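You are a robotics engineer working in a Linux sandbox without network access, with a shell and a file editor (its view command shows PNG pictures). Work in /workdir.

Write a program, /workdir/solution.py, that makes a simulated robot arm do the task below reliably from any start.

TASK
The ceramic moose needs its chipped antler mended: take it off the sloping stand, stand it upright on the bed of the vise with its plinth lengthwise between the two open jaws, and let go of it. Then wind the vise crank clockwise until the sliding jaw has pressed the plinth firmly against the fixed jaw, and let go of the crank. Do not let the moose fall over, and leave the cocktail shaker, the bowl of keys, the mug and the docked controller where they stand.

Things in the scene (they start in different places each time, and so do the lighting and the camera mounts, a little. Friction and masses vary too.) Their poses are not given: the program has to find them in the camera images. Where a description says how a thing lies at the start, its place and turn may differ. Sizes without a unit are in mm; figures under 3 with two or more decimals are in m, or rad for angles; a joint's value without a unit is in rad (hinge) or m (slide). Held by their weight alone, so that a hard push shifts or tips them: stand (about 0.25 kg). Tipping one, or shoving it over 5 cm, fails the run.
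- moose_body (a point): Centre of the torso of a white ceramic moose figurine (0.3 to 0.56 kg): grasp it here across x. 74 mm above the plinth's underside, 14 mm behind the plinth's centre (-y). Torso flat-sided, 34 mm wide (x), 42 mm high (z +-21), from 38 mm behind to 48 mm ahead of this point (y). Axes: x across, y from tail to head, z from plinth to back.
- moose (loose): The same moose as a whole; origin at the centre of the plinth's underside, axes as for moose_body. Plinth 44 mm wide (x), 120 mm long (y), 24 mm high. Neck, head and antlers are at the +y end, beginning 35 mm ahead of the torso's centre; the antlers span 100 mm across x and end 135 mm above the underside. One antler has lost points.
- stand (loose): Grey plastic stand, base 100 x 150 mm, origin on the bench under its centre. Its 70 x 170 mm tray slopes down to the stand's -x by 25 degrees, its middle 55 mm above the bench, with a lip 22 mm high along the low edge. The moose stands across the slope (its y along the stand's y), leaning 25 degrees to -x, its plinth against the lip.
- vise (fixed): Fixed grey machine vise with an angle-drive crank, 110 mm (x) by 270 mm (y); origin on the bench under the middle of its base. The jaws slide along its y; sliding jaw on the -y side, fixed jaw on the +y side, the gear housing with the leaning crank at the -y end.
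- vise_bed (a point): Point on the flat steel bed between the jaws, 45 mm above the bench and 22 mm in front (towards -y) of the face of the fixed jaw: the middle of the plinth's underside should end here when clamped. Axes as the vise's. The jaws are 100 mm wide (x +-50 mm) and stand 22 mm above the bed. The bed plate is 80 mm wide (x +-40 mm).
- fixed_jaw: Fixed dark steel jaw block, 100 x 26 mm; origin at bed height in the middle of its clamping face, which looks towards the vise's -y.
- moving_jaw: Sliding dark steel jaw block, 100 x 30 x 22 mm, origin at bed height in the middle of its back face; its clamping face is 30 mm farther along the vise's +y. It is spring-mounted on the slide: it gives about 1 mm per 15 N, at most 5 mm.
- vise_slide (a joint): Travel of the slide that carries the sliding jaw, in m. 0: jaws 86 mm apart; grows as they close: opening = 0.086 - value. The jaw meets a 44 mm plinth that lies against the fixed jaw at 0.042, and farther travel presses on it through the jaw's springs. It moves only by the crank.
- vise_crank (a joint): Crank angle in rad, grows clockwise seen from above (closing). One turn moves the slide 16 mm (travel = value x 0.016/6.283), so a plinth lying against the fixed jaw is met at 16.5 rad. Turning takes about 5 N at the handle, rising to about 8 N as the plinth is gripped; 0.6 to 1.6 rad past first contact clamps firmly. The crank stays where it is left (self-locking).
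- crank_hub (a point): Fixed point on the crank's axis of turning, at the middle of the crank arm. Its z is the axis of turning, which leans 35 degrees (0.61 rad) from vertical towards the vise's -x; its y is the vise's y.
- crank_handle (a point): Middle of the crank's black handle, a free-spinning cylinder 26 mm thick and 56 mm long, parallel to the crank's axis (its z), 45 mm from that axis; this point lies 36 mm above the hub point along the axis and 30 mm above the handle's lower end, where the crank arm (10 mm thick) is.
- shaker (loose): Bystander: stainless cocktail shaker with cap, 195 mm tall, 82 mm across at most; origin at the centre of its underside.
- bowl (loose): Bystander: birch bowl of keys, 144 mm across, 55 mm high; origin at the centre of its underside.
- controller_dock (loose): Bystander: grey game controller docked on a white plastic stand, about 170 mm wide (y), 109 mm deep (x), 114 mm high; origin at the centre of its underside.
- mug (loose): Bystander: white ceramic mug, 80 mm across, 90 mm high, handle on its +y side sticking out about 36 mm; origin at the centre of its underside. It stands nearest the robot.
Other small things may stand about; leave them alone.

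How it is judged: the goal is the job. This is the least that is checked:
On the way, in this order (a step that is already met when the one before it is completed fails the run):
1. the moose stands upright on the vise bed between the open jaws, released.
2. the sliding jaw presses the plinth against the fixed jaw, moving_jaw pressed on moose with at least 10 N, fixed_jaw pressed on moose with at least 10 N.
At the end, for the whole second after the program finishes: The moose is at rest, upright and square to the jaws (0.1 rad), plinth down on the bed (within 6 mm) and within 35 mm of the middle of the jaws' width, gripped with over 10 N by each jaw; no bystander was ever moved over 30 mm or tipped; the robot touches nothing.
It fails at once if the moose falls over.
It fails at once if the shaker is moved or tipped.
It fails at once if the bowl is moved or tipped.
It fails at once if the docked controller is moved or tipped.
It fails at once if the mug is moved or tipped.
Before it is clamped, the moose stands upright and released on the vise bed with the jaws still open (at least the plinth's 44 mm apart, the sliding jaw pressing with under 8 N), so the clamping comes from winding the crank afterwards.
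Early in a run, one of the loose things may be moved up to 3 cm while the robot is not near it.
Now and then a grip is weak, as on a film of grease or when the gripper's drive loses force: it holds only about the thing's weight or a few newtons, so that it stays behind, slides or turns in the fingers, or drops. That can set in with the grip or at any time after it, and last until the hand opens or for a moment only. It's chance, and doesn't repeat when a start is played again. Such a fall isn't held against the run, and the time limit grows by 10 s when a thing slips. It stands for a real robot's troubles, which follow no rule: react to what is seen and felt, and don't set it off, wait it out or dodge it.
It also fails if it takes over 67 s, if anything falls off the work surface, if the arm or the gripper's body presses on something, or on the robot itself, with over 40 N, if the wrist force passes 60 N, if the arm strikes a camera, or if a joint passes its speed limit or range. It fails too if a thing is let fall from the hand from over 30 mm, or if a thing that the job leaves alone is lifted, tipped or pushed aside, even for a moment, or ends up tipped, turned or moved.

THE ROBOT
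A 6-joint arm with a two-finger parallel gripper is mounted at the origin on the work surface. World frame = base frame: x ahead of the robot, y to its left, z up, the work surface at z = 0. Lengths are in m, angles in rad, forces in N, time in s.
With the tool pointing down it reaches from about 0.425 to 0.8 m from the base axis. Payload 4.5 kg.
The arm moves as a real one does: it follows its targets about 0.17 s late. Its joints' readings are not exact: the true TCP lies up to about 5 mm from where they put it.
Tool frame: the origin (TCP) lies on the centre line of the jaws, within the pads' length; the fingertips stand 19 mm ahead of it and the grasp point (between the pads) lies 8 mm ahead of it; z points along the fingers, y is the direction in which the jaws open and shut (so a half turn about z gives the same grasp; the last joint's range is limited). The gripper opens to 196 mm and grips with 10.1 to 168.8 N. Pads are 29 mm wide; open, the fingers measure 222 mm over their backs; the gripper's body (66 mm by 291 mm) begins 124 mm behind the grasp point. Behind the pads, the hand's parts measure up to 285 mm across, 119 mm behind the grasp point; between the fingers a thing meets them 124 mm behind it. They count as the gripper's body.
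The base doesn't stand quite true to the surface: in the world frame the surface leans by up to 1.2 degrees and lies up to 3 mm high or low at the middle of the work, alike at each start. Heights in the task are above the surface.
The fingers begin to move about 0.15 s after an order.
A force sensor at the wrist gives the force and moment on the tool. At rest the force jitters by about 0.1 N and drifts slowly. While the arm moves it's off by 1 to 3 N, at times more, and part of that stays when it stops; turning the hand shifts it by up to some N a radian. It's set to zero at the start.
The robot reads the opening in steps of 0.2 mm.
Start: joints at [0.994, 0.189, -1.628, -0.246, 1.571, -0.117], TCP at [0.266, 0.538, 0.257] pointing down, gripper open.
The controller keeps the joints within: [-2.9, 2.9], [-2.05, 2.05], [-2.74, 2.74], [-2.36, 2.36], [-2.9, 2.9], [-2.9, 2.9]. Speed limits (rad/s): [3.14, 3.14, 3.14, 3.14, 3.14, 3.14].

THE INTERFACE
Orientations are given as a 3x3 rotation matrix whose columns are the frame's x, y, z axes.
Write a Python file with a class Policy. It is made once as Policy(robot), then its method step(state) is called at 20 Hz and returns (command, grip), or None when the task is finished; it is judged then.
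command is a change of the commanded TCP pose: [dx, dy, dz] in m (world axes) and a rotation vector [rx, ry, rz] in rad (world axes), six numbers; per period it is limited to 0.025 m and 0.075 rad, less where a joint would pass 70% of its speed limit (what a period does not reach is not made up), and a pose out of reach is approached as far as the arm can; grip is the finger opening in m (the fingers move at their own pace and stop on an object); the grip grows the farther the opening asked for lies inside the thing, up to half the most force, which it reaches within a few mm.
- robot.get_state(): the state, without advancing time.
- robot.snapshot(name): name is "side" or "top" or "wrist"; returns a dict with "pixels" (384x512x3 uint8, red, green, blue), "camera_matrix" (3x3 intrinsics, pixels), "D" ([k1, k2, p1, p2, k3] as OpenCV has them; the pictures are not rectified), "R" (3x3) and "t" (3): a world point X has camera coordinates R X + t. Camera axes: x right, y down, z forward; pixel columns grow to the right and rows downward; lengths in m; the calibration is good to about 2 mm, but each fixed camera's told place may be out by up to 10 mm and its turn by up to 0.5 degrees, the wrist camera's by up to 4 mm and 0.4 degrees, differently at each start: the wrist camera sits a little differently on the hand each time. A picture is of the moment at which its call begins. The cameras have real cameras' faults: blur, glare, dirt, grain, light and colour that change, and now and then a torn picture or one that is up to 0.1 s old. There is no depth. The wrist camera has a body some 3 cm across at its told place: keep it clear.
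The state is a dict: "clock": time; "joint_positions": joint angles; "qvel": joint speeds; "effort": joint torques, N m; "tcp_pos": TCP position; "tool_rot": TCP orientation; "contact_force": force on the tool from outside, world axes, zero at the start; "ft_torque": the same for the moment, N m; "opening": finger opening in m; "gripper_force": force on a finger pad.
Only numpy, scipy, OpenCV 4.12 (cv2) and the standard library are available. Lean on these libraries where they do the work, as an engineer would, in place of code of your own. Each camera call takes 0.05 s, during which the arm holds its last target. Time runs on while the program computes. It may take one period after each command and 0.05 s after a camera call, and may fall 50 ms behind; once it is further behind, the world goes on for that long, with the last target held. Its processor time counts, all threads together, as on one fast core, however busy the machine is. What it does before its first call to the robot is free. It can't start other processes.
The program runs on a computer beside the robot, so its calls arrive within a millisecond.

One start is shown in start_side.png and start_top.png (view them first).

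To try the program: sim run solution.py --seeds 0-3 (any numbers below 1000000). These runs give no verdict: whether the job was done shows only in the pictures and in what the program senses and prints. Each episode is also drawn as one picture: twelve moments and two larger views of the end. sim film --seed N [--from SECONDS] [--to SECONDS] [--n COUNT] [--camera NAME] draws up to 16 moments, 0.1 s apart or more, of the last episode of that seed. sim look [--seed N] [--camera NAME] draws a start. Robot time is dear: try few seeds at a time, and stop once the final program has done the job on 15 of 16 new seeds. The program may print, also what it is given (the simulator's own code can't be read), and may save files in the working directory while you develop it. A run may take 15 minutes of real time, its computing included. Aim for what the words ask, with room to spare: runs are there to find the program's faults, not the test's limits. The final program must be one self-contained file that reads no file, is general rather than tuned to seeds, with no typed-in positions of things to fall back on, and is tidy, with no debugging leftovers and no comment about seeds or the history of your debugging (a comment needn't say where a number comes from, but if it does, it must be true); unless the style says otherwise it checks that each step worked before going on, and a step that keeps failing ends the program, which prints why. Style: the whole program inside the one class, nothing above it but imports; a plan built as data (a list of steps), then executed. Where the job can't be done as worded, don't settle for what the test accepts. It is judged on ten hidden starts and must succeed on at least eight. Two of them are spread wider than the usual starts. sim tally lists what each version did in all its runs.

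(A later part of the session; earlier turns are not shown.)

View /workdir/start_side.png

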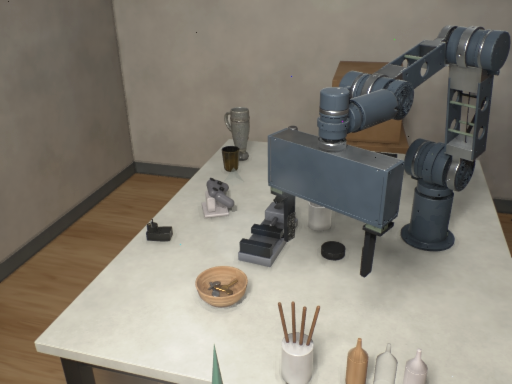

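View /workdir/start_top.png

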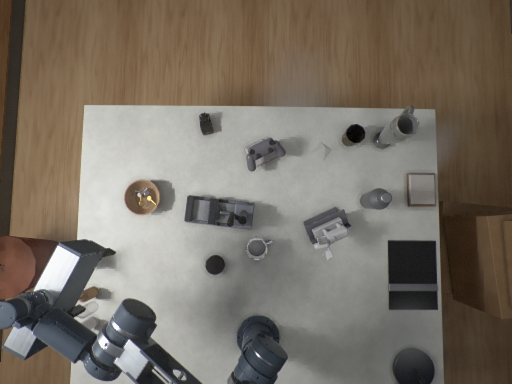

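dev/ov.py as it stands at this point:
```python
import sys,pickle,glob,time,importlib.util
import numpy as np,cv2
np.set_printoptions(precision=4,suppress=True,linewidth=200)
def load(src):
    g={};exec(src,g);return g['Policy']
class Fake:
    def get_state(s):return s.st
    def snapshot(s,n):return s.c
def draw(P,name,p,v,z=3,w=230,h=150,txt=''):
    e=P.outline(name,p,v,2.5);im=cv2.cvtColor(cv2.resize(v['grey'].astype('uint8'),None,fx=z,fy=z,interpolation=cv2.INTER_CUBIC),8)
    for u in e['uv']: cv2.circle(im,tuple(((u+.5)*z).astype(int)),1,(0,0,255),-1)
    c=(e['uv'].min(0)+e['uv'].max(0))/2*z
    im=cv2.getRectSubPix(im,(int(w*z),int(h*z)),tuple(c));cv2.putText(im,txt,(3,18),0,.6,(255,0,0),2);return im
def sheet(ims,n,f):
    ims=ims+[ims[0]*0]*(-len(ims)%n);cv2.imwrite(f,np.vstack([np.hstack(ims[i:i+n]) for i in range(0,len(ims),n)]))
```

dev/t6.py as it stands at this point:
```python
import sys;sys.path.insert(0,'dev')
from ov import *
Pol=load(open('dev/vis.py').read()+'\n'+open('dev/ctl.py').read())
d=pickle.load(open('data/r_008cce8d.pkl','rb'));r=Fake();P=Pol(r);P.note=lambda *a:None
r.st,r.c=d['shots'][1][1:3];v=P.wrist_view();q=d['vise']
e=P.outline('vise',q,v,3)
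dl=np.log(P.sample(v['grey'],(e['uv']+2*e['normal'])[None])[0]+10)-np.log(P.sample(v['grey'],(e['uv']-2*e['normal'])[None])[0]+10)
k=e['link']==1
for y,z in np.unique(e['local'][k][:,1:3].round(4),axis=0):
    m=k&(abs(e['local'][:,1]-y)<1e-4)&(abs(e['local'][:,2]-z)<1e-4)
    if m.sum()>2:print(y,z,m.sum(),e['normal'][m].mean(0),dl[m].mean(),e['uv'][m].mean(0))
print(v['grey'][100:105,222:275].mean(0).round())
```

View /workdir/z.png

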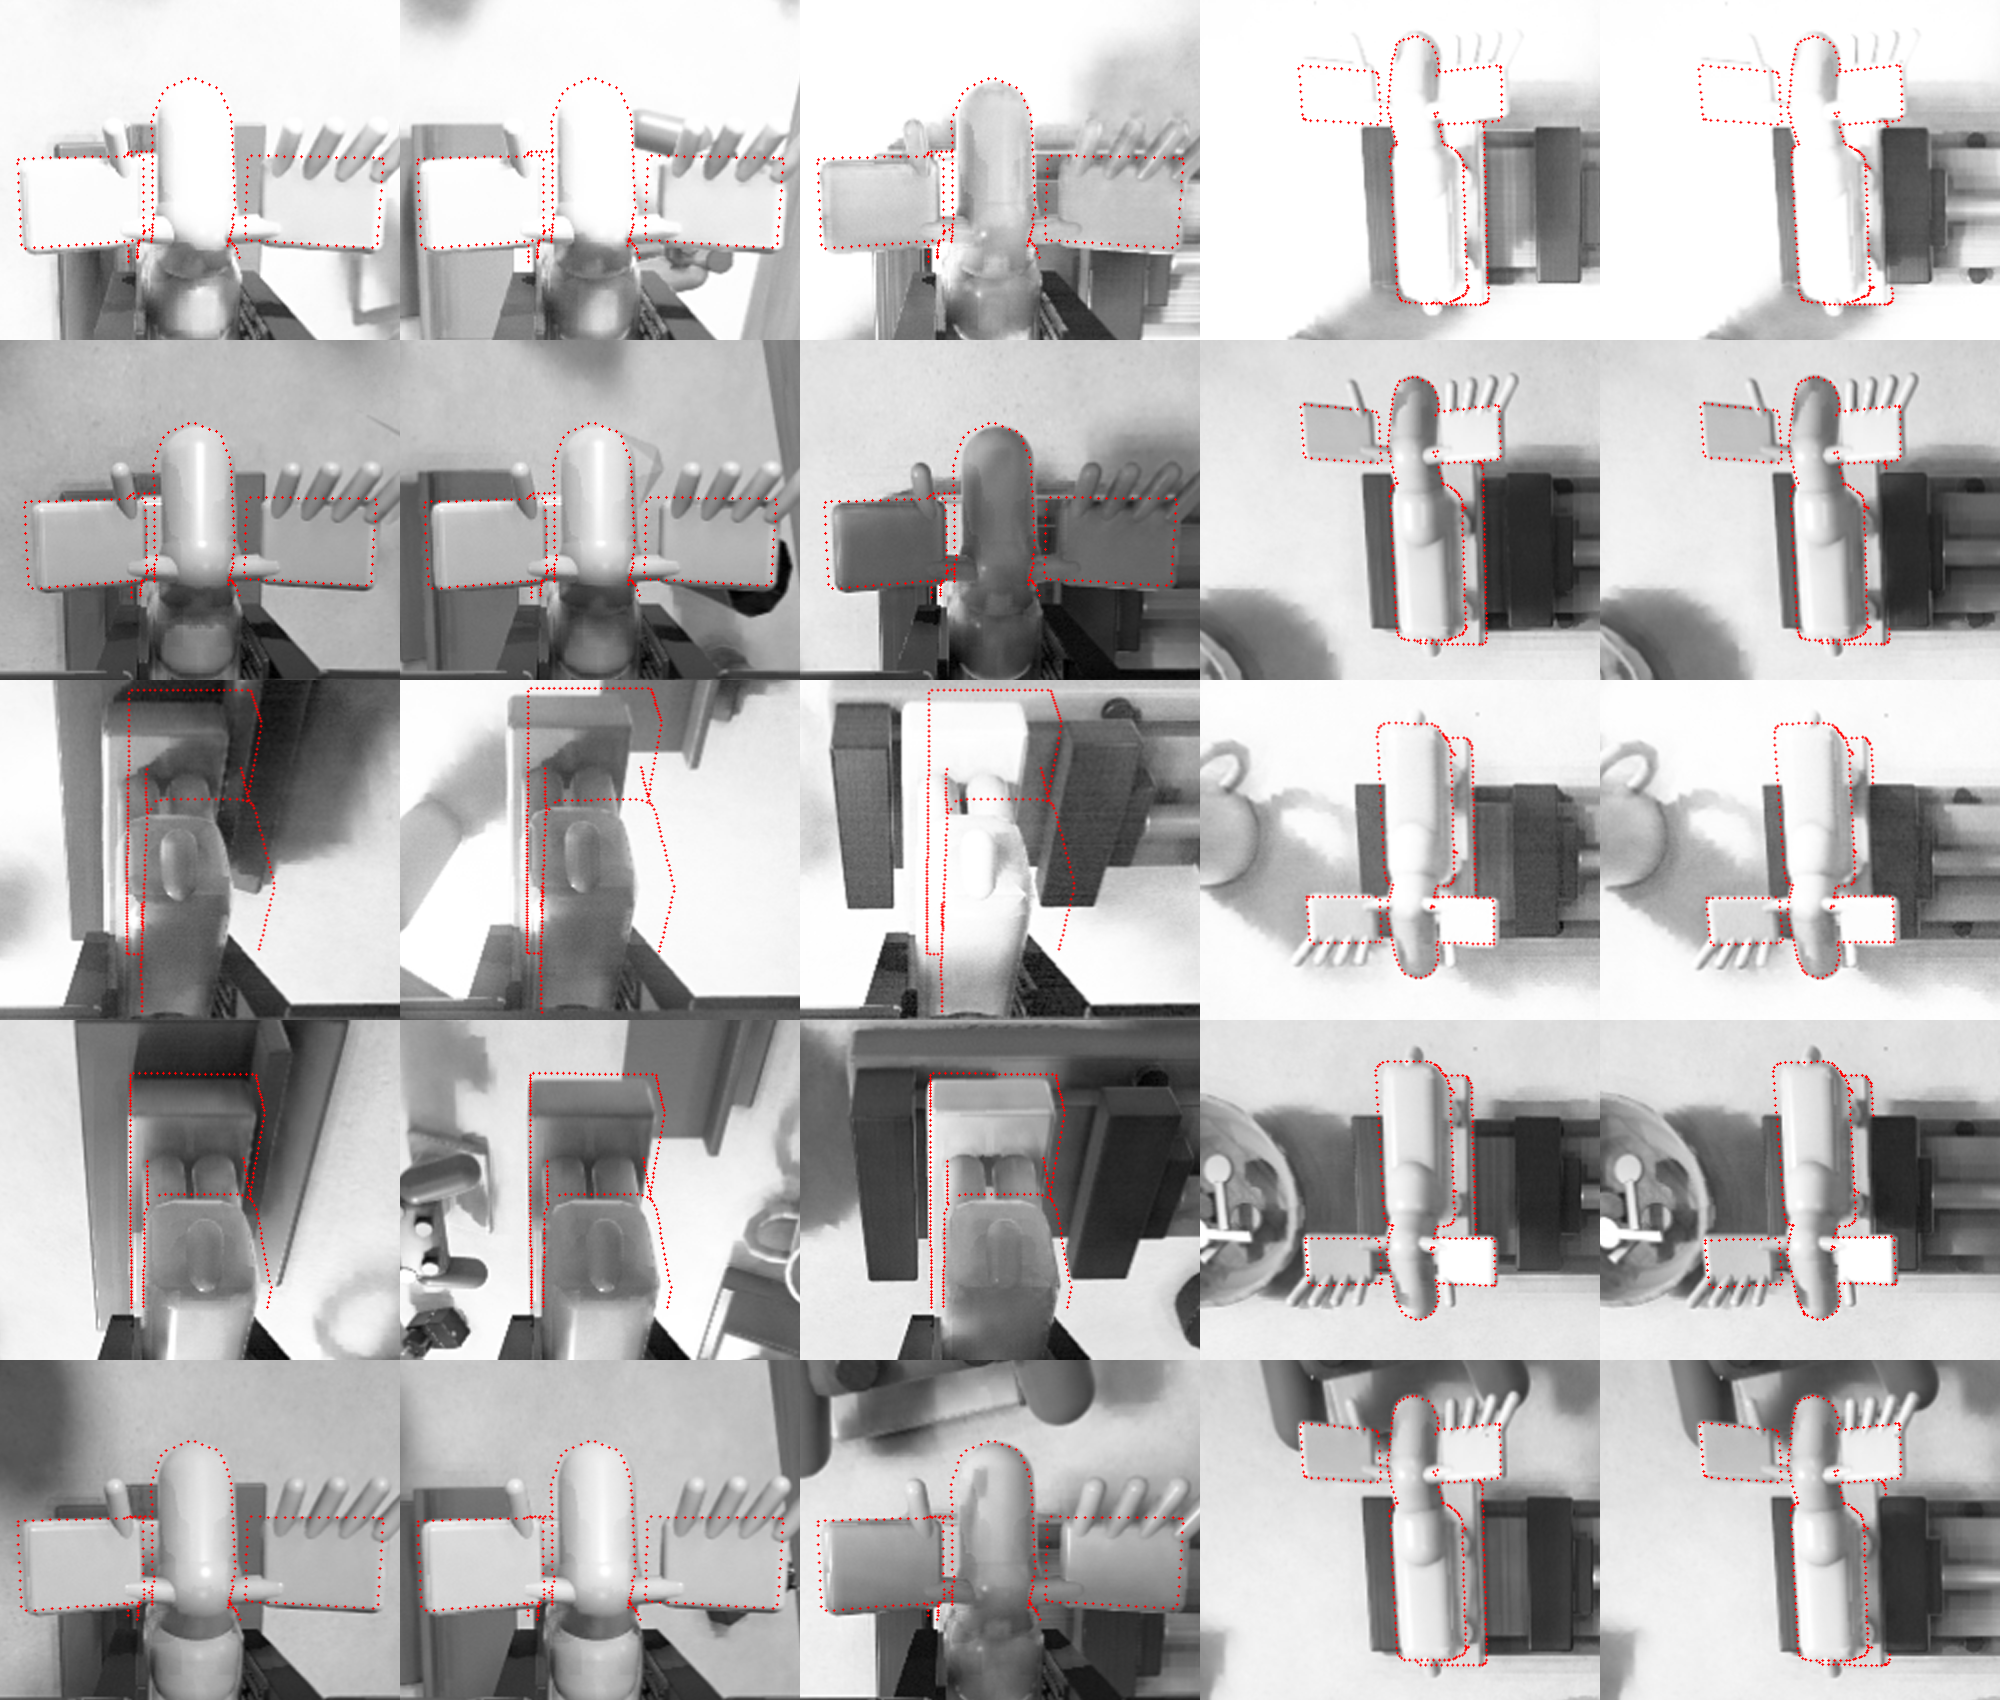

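```bash
cd /workdir; cat > dev/t6.py <<'E'
import sys;sys.path.insert(0,'dev')
from ov import *
exec(open('dev/t4.py').read().split('A=[]')[0])
ims=[]
for f in sorted(glob.glob('data/r_*')):
    d=pickle.load(open(f,'rb'));r=Fake();P=Pol(r);P.travel=lambda *a:iter(());P.settle=lambda:iter(());P.target=np.eye(4)
    S=d['shots'];P.state,r.c=S[0][1:3];run(P.survey());P.state,r.c=S[1][1:3];run(P.measure_vise());v=P.wrist_view();p=P.vise
    ys=np.arange(-0.050,0.0151,.001)-.086+p[6]
    pts=np.array([[(x,y,.067) for y in ys] for x in np.linspace(-.035,.035,15)])
    pr=np.median(P.sample(v['grey'],P.project(v,P.apply(P.placed(p),pts))),0)
    print(f[7:-4],'%.1f'%(p[6]*1000),pr[16:25].astype(int),pr[42:50].astype(int),int(pr[50]),pr[51:60].astype(int))
    pts=np.array([[(x,y-.086+p[6],.067) for y in np.arange(-.05,.02,.0002)] for x in np.arange(-.06,.06,.0003)])
    im=cv2.cvtColor(P.sample(v['grey'],P.project(v,P.apply(P.placed(p),pts))).astype('uint8'),8);im[::12,[100,250]]=(0,0,255);cv2.putText(im,f[7:-4],(3,18),0,.6,(255,0,0),2);ims.append(im)
sheet(ims,6,'m.png')
E
OMP_NUM_THREADS=1 python3 dev/t6.py
```

View /workdir/m.png

```text
00481ceb 0.1 [110 105 105  95  95 110 127 124 126] [130 129 127 127 128 131 136 150] 192 [219 221 221 226 230 233 234 235 236]
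008cce8d 11.6 [73 75 76 65 61 64 79 84 83] [ 86  84  82  85  85  86  98 104] 120 [132 137 138 142 147 150 151 152 153]
00a5aad9 22.3 [41 39 40 36 35 40 49 49 50] [51 52 52 52 51 53 57 62] 81 [ 92  93  94  97 101 103 104 104 104]
00b75acd 11.7 [88 84 85 82 82 86 97 99 99] [100 100 100 100  99  98  98 103] 132 [145 152 154 158 164 168 168 169 170]
0117ea1c 17.5 [62 53 50 48 45 48 63 74 75] [75 75 74 73 73 72 77 85] 103 [121 126 127 129 135 139 142 143 143]
013d6d1a 8.0 [ 78  75  71  66  67  85 100 105 102] [106 105 103 104 103 105 106 119] 153 [170 171 171 175 181 193 191 190 189]
016d4775 21.1 [45 44 49 49 38 40 50 54 55] [58 61 61 58 57 58 67 81] 105 [130 137 138 141 145 149 150 150 150]
017184db 10.0 [59 54 56 59 52 60 73 73 73] [74 74 76 75 75 79 98 99] 113 [131 132 132 135 142 147 149 150 151]
01788f71 2.9 [69 65 58 60 61 57 47 56 71] [76 77 78 79 77 77 77 85] 116 [123 129 140 144 145 149 154 159 160]
01b03748 18.6 [63 60 54 46 53 65 71 71 71] [74 74 74 74 74 73 65 80] 103 [109 109 112 115 118 121 122 123 123]
01f138bf 20.4 [60 55 58 54 38 40 57 67 66] [68 67 67 66 66 66 69 84] 101 [113 121 122 127 131 135 137 138 139]
0214f964 2.4 [ 79  75  73  72  76  90  98 101 101] [103 103 102 102 102 115 127 125] 149 [157 159 157 164 171 175 175 176 177]
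fee8c993 -0.8 [63 53 47 49 58 50 44 60 67] [68 68 68 68 68 68 67 73] 97 [113 118 125 128 128 133 137 140 141]
ff707b8a 13.9 [67 63 60 61 70 66 64 68 70] [72 72 73 73 73 73 72 79] 96 [110 108 113 115 116 120 125 128 129]
ff7c9848 17.1 [54 54 48 43 43 59 67 68 66] [69 68 69 70 70 70 70 80] 110 [122 124 125 130 134 135 136 137 139]
ffeaf6f6 4.2 [61 58 63 63 48 51 66 72 72] [ 77  76  76  76  75  75  88 102] 119 [152 158 158 160 166 172 175 176 177]
```

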